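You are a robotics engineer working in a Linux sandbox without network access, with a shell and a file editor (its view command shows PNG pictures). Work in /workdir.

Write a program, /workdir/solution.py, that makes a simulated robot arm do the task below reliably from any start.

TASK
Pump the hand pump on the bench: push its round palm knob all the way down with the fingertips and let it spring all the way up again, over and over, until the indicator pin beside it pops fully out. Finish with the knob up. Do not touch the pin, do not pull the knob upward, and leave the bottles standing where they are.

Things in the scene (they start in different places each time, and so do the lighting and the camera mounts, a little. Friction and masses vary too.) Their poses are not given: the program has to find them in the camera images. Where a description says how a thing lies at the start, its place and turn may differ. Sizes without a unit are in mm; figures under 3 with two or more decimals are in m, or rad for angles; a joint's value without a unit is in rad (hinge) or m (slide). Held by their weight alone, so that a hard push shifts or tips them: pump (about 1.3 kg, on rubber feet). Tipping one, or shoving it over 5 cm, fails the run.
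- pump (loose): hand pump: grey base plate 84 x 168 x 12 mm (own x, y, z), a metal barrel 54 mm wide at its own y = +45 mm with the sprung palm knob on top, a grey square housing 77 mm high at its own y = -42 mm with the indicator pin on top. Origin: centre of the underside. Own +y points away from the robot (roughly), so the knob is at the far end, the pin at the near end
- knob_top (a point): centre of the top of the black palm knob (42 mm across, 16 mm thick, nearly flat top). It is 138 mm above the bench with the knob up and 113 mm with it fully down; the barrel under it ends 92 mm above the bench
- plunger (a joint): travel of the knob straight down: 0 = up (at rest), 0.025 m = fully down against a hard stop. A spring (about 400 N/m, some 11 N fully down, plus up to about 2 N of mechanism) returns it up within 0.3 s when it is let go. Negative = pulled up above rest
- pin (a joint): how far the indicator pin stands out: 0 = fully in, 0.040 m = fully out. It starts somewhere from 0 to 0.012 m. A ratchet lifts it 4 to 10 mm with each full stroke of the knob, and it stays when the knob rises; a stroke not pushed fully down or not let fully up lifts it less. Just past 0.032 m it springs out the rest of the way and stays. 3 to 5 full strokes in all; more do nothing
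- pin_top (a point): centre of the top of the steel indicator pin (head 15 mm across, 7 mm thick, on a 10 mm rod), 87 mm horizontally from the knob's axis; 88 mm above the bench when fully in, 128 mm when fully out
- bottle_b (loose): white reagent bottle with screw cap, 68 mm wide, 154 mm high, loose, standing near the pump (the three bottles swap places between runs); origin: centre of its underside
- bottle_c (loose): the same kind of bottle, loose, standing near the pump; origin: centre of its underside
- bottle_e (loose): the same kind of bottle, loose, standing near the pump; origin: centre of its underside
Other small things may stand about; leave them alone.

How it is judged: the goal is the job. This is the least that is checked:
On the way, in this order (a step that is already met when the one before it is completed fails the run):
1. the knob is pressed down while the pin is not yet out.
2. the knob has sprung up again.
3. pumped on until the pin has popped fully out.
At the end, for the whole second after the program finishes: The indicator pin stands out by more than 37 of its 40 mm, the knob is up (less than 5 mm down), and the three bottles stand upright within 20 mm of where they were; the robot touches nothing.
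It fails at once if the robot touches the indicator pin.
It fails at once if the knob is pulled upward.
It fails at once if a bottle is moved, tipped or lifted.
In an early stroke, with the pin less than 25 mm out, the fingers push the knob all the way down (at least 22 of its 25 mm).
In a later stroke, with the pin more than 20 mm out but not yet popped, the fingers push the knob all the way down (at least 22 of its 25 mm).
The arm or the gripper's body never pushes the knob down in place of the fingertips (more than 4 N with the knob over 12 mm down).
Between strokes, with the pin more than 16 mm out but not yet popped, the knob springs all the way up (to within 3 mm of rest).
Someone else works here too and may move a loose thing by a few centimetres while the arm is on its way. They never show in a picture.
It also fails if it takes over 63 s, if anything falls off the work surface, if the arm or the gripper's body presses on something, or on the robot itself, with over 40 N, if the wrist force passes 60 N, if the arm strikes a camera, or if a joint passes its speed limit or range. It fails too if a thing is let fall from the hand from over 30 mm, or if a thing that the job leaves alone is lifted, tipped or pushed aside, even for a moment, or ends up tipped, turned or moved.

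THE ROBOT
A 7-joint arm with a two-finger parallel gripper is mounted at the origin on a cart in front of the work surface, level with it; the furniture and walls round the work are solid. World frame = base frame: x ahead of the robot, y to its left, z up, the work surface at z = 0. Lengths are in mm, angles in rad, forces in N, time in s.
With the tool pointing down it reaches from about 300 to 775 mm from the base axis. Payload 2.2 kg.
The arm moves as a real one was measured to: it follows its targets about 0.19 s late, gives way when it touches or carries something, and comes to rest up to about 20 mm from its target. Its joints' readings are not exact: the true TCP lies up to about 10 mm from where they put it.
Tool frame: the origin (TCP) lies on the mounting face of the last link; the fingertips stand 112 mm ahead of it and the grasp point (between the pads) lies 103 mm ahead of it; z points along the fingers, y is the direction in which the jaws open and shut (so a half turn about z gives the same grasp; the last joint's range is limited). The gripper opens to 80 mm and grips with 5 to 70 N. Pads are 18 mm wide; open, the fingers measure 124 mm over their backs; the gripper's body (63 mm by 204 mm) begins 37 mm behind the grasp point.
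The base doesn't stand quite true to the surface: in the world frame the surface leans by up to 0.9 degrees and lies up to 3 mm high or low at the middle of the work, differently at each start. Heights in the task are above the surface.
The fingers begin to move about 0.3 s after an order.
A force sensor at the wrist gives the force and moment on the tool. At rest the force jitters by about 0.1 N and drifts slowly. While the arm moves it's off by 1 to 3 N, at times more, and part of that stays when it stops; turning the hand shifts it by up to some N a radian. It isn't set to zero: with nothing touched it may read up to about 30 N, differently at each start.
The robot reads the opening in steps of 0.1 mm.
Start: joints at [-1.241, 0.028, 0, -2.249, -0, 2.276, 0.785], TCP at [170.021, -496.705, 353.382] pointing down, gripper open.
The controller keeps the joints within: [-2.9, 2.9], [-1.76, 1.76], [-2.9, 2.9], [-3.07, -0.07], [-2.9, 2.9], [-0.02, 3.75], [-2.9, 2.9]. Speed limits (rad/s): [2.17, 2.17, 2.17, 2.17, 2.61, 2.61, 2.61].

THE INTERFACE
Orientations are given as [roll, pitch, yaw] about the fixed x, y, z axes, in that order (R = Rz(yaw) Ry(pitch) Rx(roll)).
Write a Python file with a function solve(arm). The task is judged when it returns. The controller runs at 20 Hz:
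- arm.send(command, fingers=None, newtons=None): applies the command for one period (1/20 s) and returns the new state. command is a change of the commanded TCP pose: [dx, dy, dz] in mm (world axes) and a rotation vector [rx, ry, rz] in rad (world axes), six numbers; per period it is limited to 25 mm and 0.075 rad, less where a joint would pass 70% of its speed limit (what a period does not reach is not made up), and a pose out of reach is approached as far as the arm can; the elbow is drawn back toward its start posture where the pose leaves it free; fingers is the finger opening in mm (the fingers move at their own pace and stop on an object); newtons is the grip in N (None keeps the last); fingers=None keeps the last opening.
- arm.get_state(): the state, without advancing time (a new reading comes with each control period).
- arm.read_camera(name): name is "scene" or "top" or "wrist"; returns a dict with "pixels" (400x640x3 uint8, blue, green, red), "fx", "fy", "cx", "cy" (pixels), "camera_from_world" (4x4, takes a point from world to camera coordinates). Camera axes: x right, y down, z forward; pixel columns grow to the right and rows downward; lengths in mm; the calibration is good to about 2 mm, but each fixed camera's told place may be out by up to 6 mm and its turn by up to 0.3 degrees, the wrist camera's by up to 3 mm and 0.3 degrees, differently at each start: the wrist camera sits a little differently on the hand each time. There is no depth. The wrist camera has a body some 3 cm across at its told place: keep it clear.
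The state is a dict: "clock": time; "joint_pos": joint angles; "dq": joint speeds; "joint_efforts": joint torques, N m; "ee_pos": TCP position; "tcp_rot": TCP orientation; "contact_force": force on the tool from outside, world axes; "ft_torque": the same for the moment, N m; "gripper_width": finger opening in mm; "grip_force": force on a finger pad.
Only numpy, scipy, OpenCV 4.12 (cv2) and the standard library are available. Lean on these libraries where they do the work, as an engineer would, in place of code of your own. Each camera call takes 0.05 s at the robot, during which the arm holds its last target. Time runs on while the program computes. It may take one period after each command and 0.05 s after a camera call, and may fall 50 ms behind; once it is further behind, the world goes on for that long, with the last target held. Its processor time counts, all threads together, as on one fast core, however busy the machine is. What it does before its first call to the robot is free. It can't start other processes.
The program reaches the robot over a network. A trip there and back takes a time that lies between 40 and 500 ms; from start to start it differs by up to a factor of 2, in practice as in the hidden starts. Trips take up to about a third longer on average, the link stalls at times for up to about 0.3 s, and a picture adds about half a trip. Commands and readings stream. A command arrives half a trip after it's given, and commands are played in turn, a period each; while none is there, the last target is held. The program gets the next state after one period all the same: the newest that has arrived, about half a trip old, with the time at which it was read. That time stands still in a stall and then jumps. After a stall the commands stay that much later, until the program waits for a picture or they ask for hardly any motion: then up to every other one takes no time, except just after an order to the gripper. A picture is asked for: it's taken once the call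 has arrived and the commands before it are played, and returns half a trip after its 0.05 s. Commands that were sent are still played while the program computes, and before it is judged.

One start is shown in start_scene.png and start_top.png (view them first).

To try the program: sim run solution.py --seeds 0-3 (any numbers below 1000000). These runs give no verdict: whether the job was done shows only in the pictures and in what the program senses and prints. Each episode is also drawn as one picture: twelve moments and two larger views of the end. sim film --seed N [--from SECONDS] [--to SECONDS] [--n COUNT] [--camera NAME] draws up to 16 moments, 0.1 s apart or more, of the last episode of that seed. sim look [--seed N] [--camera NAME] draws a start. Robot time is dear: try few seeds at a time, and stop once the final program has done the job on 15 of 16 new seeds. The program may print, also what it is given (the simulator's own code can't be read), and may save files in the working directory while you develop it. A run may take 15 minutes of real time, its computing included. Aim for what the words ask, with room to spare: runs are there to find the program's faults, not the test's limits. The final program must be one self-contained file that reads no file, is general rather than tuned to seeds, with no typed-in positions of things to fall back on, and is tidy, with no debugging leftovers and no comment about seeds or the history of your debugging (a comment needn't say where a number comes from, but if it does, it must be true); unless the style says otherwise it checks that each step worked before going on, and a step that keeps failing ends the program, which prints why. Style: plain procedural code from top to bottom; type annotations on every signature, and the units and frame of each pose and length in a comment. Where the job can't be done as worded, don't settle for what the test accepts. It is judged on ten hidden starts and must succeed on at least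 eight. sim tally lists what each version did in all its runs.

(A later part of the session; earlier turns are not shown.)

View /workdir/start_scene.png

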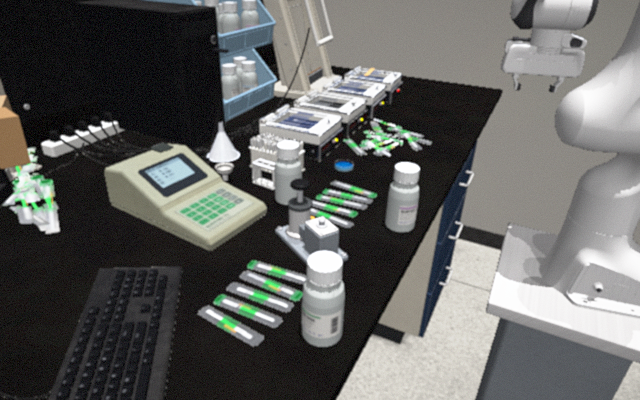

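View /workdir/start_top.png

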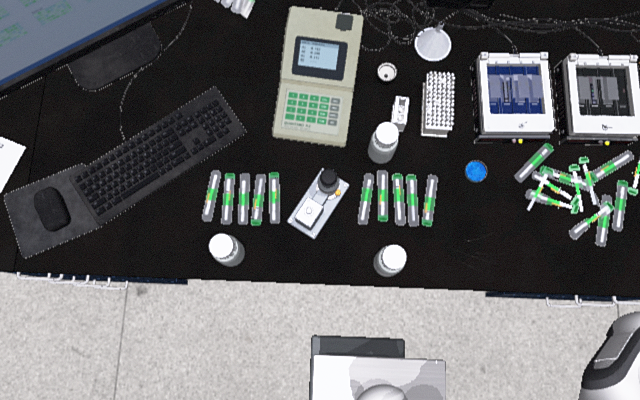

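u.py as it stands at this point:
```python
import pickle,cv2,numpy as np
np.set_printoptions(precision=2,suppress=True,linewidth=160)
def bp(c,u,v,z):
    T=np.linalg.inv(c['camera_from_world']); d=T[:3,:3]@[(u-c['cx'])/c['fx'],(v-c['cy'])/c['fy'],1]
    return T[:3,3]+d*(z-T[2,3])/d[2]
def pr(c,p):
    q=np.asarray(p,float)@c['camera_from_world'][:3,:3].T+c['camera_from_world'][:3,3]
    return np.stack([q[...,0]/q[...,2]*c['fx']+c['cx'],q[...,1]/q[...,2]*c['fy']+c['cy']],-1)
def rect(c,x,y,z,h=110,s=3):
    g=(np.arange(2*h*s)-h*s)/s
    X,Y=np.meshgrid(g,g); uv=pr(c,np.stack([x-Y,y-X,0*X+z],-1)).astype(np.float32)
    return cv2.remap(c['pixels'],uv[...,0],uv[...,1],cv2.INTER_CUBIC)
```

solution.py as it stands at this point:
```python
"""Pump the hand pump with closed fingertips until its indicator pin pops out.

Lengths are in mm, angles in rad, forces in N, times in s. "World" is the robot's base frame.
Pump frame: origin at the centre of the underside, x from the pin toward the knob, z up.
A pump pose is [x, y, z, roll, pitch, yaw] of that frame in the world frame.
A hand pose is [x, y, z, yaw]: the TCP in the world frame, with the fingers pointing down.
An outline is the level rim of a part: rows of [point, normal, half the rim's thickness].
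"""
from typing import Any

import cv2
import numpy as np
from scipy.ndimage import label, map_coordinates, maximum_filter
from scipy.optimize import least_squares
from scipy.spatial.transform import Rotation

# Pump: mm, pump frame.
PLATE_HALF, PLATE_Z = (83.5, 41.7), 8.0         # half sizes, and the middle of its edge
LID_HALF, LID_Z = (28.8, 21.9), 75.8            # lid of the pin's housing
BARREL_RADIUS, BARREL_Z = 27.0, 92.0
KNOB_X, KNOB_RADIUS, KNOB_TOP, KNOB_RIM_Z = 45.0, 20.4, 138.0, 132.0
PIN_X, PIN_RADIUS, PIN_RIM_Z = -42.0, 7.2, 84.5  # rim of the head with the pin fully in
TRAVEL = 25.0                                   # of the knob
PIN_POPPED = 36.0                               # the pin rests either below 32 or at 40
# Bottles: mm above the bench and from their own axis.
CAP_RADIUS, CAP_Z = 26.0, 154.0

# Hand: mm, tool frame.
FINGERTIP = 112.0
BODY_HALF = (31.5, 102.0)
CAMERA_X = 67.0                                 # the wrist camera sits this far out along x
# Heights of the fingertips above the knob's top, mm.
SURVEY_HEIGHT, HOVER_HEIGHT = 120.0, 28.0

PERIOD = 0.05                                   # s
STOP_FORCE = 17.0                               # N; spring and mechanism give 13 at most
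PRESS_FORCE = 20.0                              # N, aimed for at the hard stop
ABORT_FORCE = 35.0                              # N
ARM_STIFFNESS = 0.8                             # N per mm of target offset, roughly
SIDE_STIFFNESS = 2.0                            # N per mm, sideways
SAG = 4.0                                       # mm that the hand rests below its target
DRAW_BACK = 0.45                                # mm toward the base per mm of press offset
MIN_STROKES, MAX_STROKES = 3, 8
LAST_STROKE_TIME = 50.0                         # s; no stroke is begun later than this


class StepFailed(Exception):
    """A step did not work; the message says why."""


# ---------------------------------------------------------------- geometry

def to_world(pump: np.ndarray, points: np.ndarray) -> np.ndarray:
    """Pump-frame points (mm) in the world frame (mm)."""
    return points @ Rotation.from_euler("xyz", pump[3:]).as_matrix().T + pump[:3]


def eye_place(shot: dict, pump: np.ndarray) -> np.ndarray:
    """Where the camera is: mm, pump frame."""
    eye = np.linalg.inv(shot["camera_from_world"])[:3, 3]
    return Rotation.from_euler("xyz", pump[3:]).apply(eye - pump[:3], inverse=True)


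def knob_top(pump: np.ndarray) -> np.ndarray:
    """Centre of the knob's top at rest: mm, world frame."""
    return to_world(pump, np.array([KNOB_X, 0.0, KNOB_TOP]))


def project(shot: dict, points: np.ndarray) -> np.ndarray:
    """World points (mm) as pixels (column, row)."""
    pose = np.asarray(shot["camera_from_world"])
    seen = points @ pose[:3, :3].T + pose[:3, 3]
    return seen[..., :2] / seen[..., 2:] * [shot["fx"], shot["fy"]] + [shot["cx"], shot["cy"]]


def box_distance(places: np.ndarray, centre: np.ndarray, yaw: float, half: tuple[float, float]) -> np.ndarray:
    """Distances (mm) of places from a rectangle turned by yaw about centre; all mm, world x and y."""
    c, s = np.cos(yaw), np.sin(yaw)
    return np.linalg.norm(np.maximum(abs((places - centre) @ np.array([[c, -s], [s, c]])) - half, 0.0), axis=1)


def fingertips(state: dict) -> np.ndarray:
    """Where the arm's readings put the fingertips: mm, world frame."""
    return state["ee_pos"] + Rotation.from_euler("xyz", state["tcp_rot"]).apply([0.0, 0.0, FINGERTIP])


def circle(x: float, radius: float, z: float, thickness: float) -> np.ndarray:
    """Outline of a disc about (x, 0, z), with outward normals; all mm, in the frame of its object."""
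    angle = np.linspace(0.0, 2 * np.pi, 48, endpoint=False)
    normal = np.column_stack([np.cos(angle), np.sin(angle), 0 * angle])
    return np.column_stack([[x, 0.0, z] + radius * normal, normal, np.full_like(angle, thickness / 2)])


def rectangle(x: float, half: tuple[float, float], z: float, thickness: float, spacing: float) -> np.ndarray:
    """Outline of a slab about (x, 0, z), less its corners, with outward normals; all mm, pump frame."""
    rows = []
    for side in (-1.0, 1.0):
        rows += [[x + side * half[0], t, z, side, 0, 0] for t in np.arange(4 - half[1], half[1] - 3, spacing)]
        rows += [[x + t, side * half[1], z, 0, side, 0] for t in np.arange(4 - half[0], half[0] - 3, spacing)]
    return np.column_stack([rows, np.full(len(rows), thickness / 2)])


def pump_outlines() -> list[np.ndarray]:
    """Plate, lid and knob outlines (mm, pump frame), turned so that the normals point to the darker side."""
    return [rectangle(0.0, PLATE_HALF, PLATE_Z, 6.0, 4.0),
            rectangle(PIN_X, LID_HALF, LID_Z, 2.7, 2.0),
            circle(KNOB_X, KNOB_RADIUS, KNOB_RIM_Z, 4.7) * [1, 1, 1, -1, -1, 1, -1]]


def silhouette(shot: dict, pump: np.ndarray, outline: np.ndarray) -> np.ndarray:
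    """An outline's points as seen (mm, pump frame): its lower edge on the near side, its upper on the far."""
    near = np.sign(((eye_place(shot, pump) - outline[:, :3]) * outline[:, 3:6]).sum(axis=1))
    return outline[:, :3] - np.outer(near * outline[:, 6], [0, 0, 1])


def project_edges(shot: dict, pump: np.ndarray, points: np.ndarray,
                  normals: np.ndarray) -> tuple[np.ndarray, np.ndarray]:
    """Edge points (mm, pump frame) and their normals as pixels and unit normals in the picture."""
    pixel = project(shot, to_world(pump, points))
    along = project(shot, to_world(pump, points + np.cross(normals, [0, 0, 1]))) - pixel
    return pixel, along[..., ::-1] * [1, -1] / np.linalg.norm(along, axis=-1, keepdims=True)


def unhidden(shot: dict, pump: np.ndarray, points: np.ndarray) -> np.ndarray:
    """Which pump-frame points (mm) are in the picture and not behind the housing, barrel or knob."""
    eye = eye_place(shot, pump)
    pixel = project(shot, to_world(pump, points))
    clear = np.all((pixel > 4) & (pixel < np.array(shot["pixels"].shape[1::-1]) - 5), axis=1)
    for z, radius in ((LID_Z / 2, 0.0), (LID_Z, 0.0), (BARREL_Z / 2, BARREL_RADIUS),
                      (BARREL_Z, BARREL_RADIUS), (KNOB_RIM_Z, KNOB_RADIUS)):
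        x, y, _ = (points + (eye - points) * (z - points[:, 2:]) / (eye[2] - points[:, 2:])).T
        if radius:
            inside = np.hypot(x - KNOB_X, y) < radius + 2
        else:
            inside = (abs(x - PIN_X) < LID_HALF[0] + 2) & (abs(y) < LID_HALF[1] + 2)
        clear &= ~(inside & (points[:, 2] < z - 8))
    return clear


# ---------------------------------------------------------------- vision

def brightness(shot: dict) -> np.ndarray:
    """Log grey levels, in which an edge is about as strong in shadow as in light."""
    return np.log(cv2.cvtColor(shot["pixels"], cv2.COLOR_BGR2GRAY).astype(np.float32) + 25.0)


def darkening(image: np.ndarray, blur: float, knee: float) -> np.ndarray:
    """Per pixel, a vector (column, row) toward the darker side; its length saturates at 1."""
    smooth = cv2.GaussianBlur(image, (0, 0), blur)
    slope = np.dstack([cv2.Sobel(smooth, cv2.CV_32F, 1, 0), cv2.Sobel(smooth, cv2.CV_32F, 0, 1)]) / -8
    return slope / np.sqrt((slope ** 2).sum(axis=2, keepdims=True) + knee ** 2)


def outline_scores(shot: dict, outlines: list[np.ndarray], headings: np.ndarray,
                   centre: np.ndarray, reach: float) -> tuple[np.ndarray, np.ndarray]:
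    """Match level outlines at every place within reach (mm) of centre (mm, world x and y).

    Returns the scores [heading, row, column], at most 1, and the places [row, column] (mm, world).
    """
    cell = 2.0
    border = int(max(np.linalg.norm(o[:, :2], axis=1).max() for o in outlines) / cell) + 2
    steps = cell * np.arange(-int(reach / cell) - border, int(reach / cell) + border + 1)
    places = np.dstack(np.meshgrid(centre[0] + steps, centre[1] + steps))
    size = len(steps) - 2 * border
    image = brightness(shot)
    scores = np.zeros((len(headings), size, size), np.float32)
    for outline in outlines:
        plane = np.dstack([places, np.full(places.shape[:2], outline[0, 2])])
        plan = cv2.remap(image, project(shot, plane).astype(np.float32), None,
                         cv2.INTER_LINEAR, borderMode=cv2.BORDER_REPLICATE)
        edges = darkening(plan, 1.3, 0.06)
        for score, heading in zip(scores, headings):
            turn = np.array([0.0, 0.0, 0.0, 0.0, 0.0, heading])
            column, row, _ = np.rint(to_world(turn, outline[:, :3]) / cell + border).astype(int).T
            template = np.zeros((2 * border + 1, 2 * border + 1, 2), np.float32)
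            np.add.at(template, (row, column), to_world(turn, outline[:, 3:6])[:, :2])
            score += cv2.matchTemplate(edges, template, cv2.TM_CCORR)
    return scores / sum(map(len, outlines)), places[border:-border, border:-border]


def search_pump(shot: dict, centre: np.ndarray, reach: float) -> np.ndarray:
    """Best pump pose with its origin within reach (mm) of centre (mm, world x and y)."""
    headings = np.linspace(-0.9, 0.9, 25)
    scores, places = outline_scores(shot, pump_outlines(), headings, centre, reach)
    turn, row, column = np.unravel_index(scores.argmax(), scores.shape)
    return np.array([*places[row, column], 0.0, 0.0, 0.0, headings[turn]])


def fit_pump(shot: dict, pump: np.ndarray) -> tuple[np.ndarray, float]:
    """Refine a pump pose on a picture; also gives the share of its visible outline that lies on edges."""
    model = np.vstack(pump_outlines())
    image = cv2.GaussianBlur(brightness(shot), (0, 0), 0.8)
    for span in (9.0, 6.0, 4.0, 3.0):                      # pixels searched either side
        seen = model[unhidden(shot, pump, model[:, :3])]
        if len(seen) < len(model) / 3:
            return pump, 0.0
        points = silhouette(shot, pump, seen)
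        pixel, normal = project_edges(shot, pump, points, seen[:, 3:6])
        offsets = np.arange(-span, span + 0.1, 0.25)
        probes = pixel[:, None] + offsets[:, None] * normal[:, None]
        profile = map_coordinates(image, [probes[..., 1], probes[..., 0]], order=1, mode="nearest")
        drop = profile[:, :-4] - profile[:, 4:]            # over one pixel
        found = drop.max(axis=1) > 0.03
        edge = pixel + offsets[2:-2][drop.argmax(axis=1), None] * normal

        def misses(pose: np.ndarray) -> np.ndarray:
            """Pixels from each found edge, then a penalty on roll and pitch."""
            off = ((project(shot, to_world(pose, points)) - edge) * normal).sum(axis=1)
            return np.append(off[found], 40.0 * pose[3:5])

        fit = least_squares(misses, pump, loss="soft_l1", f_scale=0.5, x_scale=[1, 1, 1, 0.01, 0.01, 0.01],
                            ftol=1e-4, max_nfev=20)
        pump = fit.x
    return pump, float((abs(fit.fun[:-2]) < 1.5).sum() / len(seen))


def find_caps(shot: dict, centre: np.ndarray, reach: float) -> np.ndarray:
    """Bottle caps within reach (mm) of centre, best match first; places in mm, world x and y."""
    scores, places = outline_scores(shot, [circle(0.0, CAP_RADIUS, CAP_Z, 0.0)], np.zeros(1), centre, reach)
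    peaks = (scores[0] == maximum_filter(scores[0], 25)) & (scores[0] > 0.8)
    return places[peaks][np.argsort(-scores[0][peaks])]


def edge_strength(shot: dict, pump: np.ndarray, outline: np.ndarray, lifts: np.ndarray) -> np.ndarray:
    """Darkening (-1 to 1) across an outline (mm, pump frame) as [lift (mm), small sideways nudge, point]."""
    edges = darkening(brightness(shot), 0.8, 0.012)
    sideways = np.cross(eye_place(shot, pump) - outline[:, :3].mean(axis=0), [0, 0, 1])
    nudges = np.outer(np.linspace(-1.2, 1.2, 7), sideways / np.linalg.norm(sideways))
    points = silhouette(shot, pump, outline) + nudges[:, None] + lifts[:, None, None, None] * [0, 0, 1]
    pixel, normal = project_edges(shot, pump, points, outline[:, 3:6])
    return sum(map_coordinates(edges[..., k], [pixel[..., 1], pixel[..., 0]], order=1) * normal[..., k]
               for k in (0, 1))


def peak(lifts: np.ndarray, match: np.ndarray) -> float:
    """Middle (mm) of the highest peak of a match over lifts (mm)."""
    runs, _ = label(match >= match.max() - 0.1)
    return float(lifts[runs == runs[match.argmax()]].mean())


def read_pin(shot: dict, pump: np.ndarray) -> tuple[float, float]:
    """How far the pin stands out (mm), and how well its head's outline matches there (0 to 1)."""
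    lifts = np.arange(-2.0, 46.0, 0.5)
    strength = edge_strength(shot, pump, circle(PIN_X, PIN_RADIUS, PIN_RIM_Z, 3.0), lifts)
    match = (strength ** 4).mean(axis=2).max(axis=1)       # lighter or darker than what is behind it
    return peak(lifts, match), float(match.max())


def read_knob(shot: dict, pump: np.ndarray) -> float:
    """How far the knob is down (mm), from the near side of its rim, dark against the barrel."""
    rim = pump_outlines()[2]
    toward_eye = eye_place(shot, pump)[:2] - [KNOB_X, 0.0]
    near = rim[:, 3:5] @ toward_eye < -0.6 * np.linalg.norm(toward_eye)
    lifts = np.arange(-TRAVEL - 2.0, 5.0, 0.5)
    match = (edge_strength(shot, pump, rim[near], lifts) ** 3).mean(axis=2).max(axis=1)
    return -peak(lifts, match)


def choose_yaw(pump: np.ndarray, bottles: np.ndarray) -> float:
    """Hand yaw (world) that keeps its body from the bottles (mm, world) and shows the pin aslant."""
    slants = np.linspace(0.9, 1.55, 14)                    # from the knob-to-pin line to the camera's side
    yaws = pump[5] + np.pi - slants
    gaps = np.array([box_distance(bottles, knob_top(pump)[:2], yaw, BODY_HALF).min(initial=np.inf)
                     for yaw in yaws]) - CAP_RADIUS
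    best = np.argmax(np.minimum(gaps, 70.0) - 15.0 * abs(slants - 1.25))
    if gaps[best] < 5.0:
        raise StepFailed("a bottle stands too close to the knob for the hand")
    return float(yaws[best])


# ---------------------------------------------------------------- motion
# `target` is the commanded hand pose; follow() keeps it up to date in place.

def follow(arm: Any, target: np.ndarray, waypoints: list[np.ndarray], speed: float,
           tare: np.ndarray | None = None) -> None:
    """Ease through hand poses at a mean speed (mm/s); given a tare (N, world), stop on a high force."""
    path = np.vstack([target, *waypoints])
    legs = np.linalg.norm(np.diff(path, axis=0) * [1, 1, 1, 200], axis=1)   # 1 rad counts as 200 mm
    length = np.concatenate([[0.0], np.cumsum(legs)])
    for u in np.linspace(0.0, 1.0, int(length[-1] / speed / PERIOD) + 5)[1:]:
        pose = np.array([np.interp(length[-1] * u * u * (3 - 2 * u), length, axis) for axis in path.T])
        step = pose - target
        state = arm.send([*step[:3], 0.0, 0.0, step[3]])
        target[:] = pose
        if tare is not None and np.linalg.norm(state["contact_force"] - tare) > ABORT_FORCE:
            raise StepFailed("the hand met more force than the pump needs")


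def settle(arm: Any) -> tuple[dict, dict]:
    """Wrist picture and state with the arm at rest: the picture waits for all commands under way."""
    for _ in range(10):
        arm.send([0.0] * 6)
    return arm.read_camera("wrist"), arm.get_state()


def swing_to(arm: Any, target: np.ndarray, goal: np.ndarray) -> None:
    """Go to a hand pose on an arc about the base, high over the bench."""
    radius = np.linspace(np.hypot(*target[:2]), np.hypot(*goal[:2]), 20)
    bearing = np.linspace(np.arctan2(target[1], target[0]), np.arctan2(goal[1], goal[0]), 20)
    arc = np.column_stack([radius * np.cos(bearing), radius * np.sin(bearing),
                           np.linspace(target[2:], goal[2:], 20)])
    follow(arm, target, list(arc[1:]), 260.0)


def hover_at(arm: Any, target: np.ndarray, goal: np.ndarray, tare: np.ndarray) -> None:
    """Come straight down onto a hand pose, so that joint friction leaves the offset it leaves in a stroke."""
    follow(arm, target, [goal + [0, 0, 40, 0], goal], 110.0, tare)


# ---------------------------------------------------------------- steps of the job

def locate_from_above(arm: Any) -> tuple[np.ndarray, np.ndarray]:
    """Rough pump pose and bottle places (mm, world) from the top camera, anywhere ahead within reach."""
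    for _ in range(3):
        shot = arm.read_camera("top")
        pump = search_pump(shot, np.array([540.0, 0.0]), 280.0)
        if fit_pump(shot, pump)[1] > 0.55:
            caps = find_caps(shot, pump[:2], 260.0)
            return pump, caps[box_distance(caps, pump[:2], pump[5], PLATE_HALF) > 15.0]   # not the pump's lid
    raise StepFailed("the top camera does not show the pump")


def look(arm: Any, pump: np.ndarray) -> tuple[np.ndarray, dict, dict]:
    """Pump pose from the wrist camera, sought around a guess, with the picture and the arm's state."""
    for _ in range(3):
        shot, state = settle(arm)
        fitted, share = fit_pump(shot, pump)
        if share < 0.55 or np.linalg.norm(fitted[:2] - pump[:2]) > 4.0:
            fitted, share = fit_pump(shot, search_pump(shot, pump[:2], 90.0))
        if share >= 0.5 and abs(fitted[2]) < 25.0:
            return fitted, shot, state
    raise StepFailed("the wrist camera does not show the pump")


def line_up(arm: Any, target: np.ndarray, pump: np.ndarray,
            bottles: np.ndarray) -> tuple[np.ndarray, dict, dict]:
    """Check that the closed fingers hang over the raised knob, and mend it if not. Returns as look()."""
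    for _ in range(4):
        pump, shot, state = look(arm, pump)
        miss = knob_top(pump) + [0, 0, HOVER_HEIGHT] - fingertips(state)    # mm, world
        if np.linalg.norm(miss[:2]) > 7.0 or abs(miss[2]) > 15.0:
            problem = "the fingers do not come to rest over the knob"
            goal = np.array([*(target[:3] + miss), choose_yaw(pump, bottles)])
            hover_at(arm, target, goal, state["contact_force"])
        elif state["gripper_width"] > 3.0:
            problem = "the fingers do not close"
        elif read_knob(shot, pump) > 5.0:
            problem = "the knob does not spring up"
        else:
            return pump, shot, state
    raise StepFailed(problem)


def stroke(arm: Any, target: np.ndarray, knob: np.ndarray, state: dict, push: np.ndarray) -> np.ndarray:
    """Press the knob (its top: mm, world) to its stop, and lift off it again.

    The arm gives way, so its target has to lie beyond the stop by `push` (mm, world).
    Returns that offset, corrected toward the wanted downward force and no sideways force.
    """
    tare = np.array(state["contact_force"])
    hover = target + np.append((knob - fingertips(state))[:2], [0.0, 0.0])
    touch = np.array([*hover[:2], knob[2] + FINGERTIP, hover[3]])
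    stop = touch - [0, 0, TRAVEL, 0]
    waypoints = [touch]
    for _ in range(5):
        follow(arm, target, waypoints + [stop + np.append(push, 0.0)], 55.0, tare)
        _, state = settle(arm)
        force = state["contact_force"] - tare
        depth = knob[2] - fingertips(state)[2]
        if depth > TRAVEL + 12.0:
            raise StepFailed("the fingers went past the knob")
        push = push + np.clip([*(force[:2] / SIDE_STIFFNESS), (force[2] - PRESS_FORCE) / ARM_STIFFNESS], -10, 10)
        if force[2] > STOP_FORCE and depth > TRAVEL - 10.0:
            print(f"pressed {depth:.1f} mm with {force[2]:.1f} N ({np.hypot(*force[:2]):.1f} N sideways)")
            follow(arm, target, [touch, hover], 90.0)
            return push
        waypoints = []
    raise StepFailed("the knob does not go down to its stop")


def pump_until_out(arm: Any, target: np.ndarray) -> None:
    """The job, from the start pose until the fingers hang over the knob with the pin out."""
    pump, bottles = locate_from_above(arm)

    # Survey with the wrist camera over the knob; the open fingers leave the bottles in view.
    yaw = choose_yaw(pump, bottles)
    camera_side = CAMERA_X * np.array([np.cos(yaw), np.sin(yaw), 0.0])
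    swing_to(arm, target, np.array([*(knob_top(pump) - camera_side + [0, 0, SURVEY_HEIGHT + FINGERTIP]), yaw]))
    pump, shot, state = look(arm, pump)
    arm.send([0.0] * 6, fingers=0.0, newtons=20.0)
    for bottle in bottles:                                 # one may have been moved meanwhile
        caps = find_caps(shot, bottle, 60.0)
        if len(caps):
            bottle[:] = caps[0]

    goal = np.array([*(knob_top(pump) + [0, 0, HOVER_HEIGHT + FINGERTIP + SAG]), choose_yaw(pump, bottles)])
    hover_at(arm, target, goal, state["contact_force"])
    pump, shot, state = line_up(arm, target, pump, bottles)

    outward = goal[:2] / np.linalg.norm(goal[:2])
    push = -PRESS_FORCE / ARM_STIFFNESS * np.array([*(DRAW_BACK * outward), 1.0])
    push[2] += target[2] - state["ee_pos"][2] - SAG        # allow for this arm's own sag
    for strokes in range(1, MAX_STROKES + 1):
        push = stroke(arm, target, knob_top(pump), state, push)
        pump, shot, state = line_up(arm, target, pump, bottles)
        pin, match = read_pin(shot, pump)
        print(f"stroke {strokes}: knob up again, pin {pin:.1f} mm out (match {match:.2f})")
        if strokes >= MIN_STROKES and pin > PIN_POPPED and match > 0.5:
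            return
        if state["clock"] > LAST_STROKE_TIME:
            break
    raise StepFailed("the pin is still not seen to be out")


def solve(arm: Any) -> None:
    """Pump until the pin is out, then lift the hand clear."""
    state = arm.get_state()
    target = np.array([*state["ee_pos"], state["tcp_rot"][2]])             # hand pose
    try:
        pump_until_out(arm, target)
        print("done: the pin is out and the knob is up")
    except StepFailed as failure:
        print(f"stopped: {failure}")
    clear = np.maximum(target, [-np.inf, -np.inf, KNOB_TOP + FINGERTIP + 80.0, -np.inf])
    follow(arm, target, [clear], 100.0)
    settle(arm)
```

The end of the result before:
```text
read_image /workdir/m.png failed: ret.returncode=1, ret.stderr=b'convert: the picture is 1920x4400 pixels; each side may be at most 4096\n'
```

```bash
cd /workdir; python3 -c "
from u import *
from solution import *
import glob
for f in glob.glob('d/r_*.pkl'):
  L,P=pickle.load(open(f,'rb'));q=search_pump(P[0][1],np.array([540.,0]),280);B=find_caps(P[0][1],q[:2],260)
  y=choose_yaw(q,B);print(f,round(y,2),box_distance(B,knob_top(q)[:2],y,BODY_HALF)-26)
  for c in (P[1][1],P[-1][1]):
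    o=[]
    for b in B:
      sc,pl=outline_scores(c,[circle(0,26,154,0)],np.zeros(1),b,60);sc=sc[0]
      pk=(sc==maximum_filter(sc,15))&(sc>.45); k=np.argsort(-sc[pk])[:2]
      o.append([(*(pl[pk][i]-b).astype(int).tolist(),round(float(sc[pk][i]),2)) for i in k])
    print('   ',o)
"
```

```text
d/r_04574400.pkl 1.67 [141.01 113.52 163.69]
    [[(44, 40, 0.54)], [(42, 28, 0.53), (-40, 58, 0.51)], []]
    [[(10, -14, 0.68), (-6, 48, 0.55)], [(10, -4, 0.51)], [(4, -4, 0.72), (-20, 52, 0.56)]]
d/r_04c9a661.pkl 1.97 [102.12  93.35 157.  ]
    [[(-40, 44, 0.69), (56, 0, 0.55)], [(12, -4, 0.69), (50, -46, 0.5)], [(-18, -56, 0.49)]]
    [[(4, 10, 0.61)], [(6, 8, 0.85)], [(4, 0, 0.87), (0, -60, 0.56)]]
d/r_04d1d758.pkl 2.27 [130.38 175.88 135.75]
    [[(10, -6, 0.85), (-32, 60, 0.73)], [], [(46, 36, 0.6)]]
    [[(6, 4, 0.48), (-8, -22, 0.45)], [(0, 16, 0.86), (-14, 48, 0.56)], [(0, 18, 0.8)]]
d/r_04a06b67.pkl 2.04 [130.57 146.81 146.82]
    [[(-56, 46, 0.66), (32, 24, 0.48)], [(18, 30, 0.46)], [(24, 52, 0.47)]]
    [[], [(6, -4, 0.72), (-10, 56, 0.51)], [(6, -4, 0.67), (-16, 58, 0.55)]]
d/r_04831ffa.pkl 1.69 [133.96  84.33  69.85]
    [[], [(8, -10, 0.82), (-54, 40, 0.76)], [(48, 50, 0.77), (-42, 8, 0.47)]]
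    [[(-12, 12, 0.62), (-20, -36, 0.51)], [(-20, 28, 0.46)], [(-10, 22, 0.66), (38, -26, 0.52)]]
```

```bash
cd /workdir; python3 - <<'E'
s=open('solution.py').read()
def rep(a,b):
    global s
    assert a in s,a
    s=s.replace(a,b)
def between(a,b,new):
    global s
    i=s.index(a);j=s.index(b,i); s=s[:i]+new+s[j:]
rep("# Pump: mm, pump frame.","# Pump: mm, pump frame. Rounded rims have the size at which they show in a picture.")
rep("PIN_X, PIN_RADIUS, PIN_RIM_Z = -42.0, 7.2, 84.5  #","PIN_X, PIN_RADIUS, PIN_RIM_Z = -42.0, 7.2, 84.5 #".replace(" #","  #"))
rep("MIN_STROKES, MAX_STROKES = 3, 8\n","MIN_STROKES, MAX_STROKES = 3, 8\nMAX_MISSES = 3                                  # strokes that may fail to reach the stop\n")
rep("CAP_RADIUS, CAP_Z = 26.0, 154.0\n","CAP_RADIUS, CAP_Z = 26.0, 154.0\nWANTED_GAP = 90.0                               # mm from cap to hand: room for a bottle to be moved\n")
rep("np.minimum(gaps, 70.0)","np.minimum(gaps, WANTED_GAP)")
rep('''of centre (mm, world x and y).

    Returns''','''of centre (mm, world), and at its height.

    Returns''')
rep("np.full(places.shape[:2], outline[0, 2])","np.full(places.shape[:2], centre[2] + outline[0, 2])")
rep('''within reach (mm) of centre (mm, world x and y)."""
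    headings''','''within reach (mm) of centre (mm, world), and at its height."""
    headings''')
rep("[*places[row, column], 0.0, 0.0, 0.0, headings[turn]]","[*places[row, column], centre[2], 0.0, 0.0, headings[turn]]")
between("def find_caps","def edge_strength",'''def find_bottles(shot: dict, pump: np.ndarray) -> np.ndarray:
    """Places (mm, world x and y) of the bottle caps around the pump, seen from above."""
    scores, places = outline_scores(shot, [circle(0.0, CAP_RADIUS, CAP_Z, 0.0)], np.zeros(1), pump[:3], 260.0)
    caps = places[(scores[0] == maximum_filter(scores[0], 25)) & (scores[0] > 0.8)]
    return caps[box_distance(caps, pump[:2], pump[5], PLATE_HALF) > 15.0]   # not the pump's own lid


''')
rep("np.array([540.0, 0.0])","np.array([540.0, 0.0, 0.0])")
between("            caps = find_caps(shot, pump","    raise StepFailed(\"the top","            return pump, find_bottles(shot, pump)\n")
between("def look(","def line_up",'''def look(arm: Any, target: np.ndarray, pump: np.ndarray) -> tuple[np.ndarray, dict, dict]:
    """Pump pose from the wrist camera, sought around a guess, with the picture and the arm's state."""
    for _ in range(3):
        shot, state = settle(arm)
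        fitted, share = fit_pump(shot, pump)
        if share < 0.65 or np.linalg.norm(fitted[:2] - pump[:2]) > 4.0:
            fitted, share = fit_pump(shot, search_pump(shot, pump[:3], 90.0))
        if share > 0.55 and abs(fitted[2]) < 25.0:
            return fitted, shot, state
        follow(arm, target, [target + [0, 0, 45, 0]], 110.0)                # for a wider view
    raise StepFailed("the wrist camera does not show the pump")


''')
rep("look(arm, pump)","look(arm, target, pump)")
between("def stroke(","def solve(",'''def stroke(arm: Any, target: np.ndarray, knob: np.ndarray, state: dict, push: np.ndarray) -> bool:
    """Press the knob (its top: mm, world) and lift off it again; tells whether it reached its stop.

    The arm gives way, so its target has to lie beyond the stop by `push` (mm, world). A good stroke
    corrects that offset in place, toward the wanted downward force and no sideways force.
    """
    tare = np.array(state["contact_force"])
    hover = target + np.append((knob - fingertips(state))[:2], [0.0, 0.0])
    touch = np.array([*hover[:2], knob[2] + FINGERTIP, hover[3]])
    stop = touch - [0, 0, TRAVEL, 0]
    offset, waypoints = push.copy(), [touch]
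    for _ in range(4):
        follow(arm, target, waypoints + [stop + np.append(offset, 0.0)], 55.0, tare)
        _, state = settle(arm)
        force = state["contact_force"] - tare              # N, world
        depth = knob[2] - fingertips(state)[2]             # mm below the knob's top at rest
        offset += np.clip([*(force[:2] / SIDE_STIFFNESS), (force[2] - PRESS_FORCE) / ARM_STIFFNESS], -10, 10)
        if force[2] > STOP_FORCE or depth > TRAVEL + DEPTH_TOLERANCE:
            break
        waypoints = []
    follow(arm, target, [touch, hover], 90.0)
    print(f"pressed {depth:.1f} mm with {force[2]:.1f} N ({np.hypot(*force[:2]):.1f} N sideways)")
    at_stop = bool(force[2] > STOP_FORCE and abs(depth - TRAVEL) < DEPTH_TOLERANCE)
    if at_stop:
        push[:] = offset
    return at_stop


def pump_until_out(arm: Any, target: np.ndarray) -> None:
    """The job, from the start pose until the fingers hang over the knob with the pin out."""
    pump, bottles = locate_from_above(arm)
    arm.send([0.0] * 6, fingers=0.0, newtons=20.0)

    # Look again from close by, with the wrist camera over the knob.
    yaw = choose_yaw(pump, bottles)
    camera_side = CAMERA_X * np.array([np.cos(yaw), np.sin(yaw), 0.0])     # mm, world
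    swing_to(arm, target, np.array([*(knob_top(pump) - camera_side + [0, 0, SURVEY_HEIGHT + FINGERTIP]), yaw]))
    pump, _, state = look(arm, target, pump)

    # Bring the fingertips over the knob.
    goal = np.array([*(knob_top(pump) + [0, 0, HOVER_HEIGHT + FINGERTIP + SAG]), choose_yaw(pump, bottles)])
    hover_at(arm, target, goal, state["contact_force"])
    pump, _, state = line_up(arm, target, pump, bottles)

    # A loaded arm shoves outward, so the push (mm, world) also draws it back toward the base.
    outward = goal[:2] / np.linalg.norm(goal[:2])
    push = -PRESS_FORCE / ARM_STIFFNESS * np.array([*(DRAW_BACK * outward), 1.0])
    push[2] += target[2] - state["ee_pos"][2] - SAG        # allow for this arm's own sag

    strokes = misses = 0
    while strokes < MAX_STROKES and state["clock"] < LAST_STROKE_TIME:
        if stroke(arm, target, knob_top(pump), state, push):
            strokes += 1
        else:
            misses += 1
            if misses == MAX_MISSES:
                raise StepFailed("the knob does not go down to its stop")
        pump, shot, state = line_up(arm, target, pump, bottles)
        pin, match = read_pin(shot, pump)
        print(f"full strokes: {strokes}, knob up, pin {pin:.1f} mm out (match {match:.2f})")
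        if strokes >= MIN_STROKES and pin > PIN_POPPED and match > 0.5:
            return
    raise StepFailed("the pin is still not seen to be out")


''')
rep("PIN_POPPED =","DEPTH_TOLERANCE = 11.0                          # of the stop's height as camera and arm give it\nPIN_POPPED =")
rep("def misses(pose","def residuals(pose");rep("least_squares(misses,","least_squares(residuals,")
rep("The gripper","The gripper") if 0 else None
rep('''    clear = np.maximum(target, [-np.inf, -np.inf, KNOB_TOP + FINGERTIP + 80.0, -np.inf])
    follow(arm, target, [clear], 100.0)
''','''    rise = max(KNOB_TOP + FINGERTIP + 80.0 - target[2], 0.0)               # mm
    follow(arm, target, [target + [0, 0, rise, 0]], 100.0)
''')
open('solution.py','w').write(s)
E
cat > inj.txt <<'E'

_look=look; _n=[0]
def look(arm,target,pump):
    p,a,b=_look(arm,target,pump); _n[0]+=1
    print('look',_n[0],round(b['clock'],1),np.round(p[:3],1),np.round(fingertips(b)-knob_top(p),1))
    if _n[0]==1:
        ang=(int(a['pixels'].sum())%360)*np.pi/180; d=40*np.array([np.cos(ang),np.sin(ang),0,0,0,.004]); print('inject',d[:2].round()); p=p+d
    return p,a,b
E
cat solution.py inj.txt wrap.txt > dev.py; sim run dev.py --seeds 7-9
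```

```text
seed 7: ran (30.55 s, 0.8 s of it while the program computed)
  peaks (forces smoothed over 0.04 s; joint_speed as a share of its limit): {'wrist_N': 20.12, 'joint_speed': 0.22}
  printed:
    look 1 5.0 [459.5 150.4   6.1] [ -4.7 -59.4 107.5]
    inject [26. 31.]
    look 2 7.5 [461.6 152.7   6.2] [22.1 33.3 29.1]
    look 3 9.6 [460.7 152.9   6. ] [ 5.2  0.7 30.2]
    pressed 27.4 mm with 19.6 N (3.0 N sideways)
    look 4 14.2 [460.3 153.3   5.9] [ 3.5  0.1 24.1]
    full strokes: 1, knob up, pin 2.2 mm out (match 0.49)
    pressed 27.3 mm with 19.6 N (2.8 N sideways)
    look 5 18.6 [460.3 153.4   5.9] [-0.1 -0.1 24.1]
    full strokes: 2, knob up, pin 2.8 mm out (match 0.58)
    pressed 27.2 mm with 19.8 N (2.3 N sideways)
    look 6 23.1 [460.4 153.4   6.1] [ 0.1  0.1 23.8]
    full strokes: 3, knob up, pin 29.5 mm out (match 0.69)
    pressed 27.5 mm with 20.1 N (2.0 N sideways)
    look 7 27.5 [460.3 153.4   6. ] [ 0.   0.1 23.9]
    full strokes: 4, knob up, pin 38.8 mm out (match 0.74)
    done: the pin is out and the knob is up
    d/r_04c45251.pkl
seed 8: ran (31.57 s, 0.79 s of it while the program computed)
  peaks (forces smoothed over 0.04 s; joint_speed as a share of its limit): {'wrist_N': 20.14, 'joint_speed': 0.25}
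  printed:
    look 1 5.8 [472.7 162.9   5.4] [ 24.2 -51.8 110.7]
    inject [ 38. -12.]
    look 2 8.0 [472.7 164.8   5. ] [30.5 -7.7 28.6]
    look 3 10.0 [472.6 165.7   5.6] [ 4.8 -2.7 29.6]
    pressed 27.4 mm with 19.1 N (2.4 N sideways)
    look 4 14.5 [472.4 166.1   5.7] [ 3.1  1.2 23.4]
    full strokes: 1, knob up, pin 13.2 mm out (match 0.78)
    pressed 27.5 mm with 18.9 N (1.8 N sideways)
    look 5 19.1 [472.4 166.1   5.6] [-0.  -0.  23.6]
    full strokes: 2, knob up, pin 21.8 mm out (match 0.69)
    pressed 27.4 mm with 19.8 N (2.1 N sideways)
    look 6 23.7 [472.3 166.1   5.8] [-0.1  0.1 23.5]
    full strokes: 3, knob up, pin 29.0 mm out (match 0.76)
    pressed 27.6 mm with 20.2 N (2.0 N sideways)
    look 7 28.4 [472.3 166.1   5.6] [-0.   0.1 23.7]
    full strokes: 4, knob up, pin 39.2 mm out (match 0.83)
    done: the pin is out and the knob is up
    d/r_048f4c65.pkl
seed 9: ran (31.63 s, 0.79 s of it while the program computed)
  peaks (forces smoothed over 0.04 s; joint_speed as a share of its limit): {'wrist_N': 20.33, 'joint_speed': 0.25}
  printed:
    look 1 5.8 [489.7 159.9   5.1] [ 35.4 -47.9 110.9]
    inject [21. 34.]
    look 2 8.3 [490.1 163.1   5.1] [15.6 39.4 28.6]
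    look 3 10.4 [489.4 163.    5.3] [ 1.2 -3.3 29.7]
    pressed 27.2 mm with 18.9 N (2.4 N sideways)
    look 4 14.8 [489.4 163.2   5.5] [ 3.2  1.1 23.3]
    full strokes: 1, knob up, pin 13.8 mm out (match 0.72)
    pressed 27.4 mm with 18.6 N (1.7 N sideways)
    look 5 19.4 [489.3 163.3   5.5] [-0.  -0.  23.3]
    full strokes: 2, knob up, pin 22.0 mm out (match 0.60)
    pressed 27.4 mm with 19.7 N (2.3 N sideways)
    look 6 23.9 [489.4 163.3   5.7] [-0.   0.1 23. ]
    full strokes: 3, knob up, pin 29.0 mm out (match 0.71)
    pressed 27.7 mm with 20.5 N (2.3 N sideways)
    look 7 28.5 [489.3 163.3   5.5] [-0.   0.1 23.3]
    full strokes: 4, knob up, pin 39.2 mm out (match 0.78)
    done: the pin is out and the knob is up
    d/r_0445b02b.pkl
seed 7 drawn, picture: /workdir/pics/film_12_7.png
seed 8 drawn, picture: /workdir/pics/film_12_8.png
seed 9 drawn, picture: /workdir/pics/film_12_9.png
3 run
```

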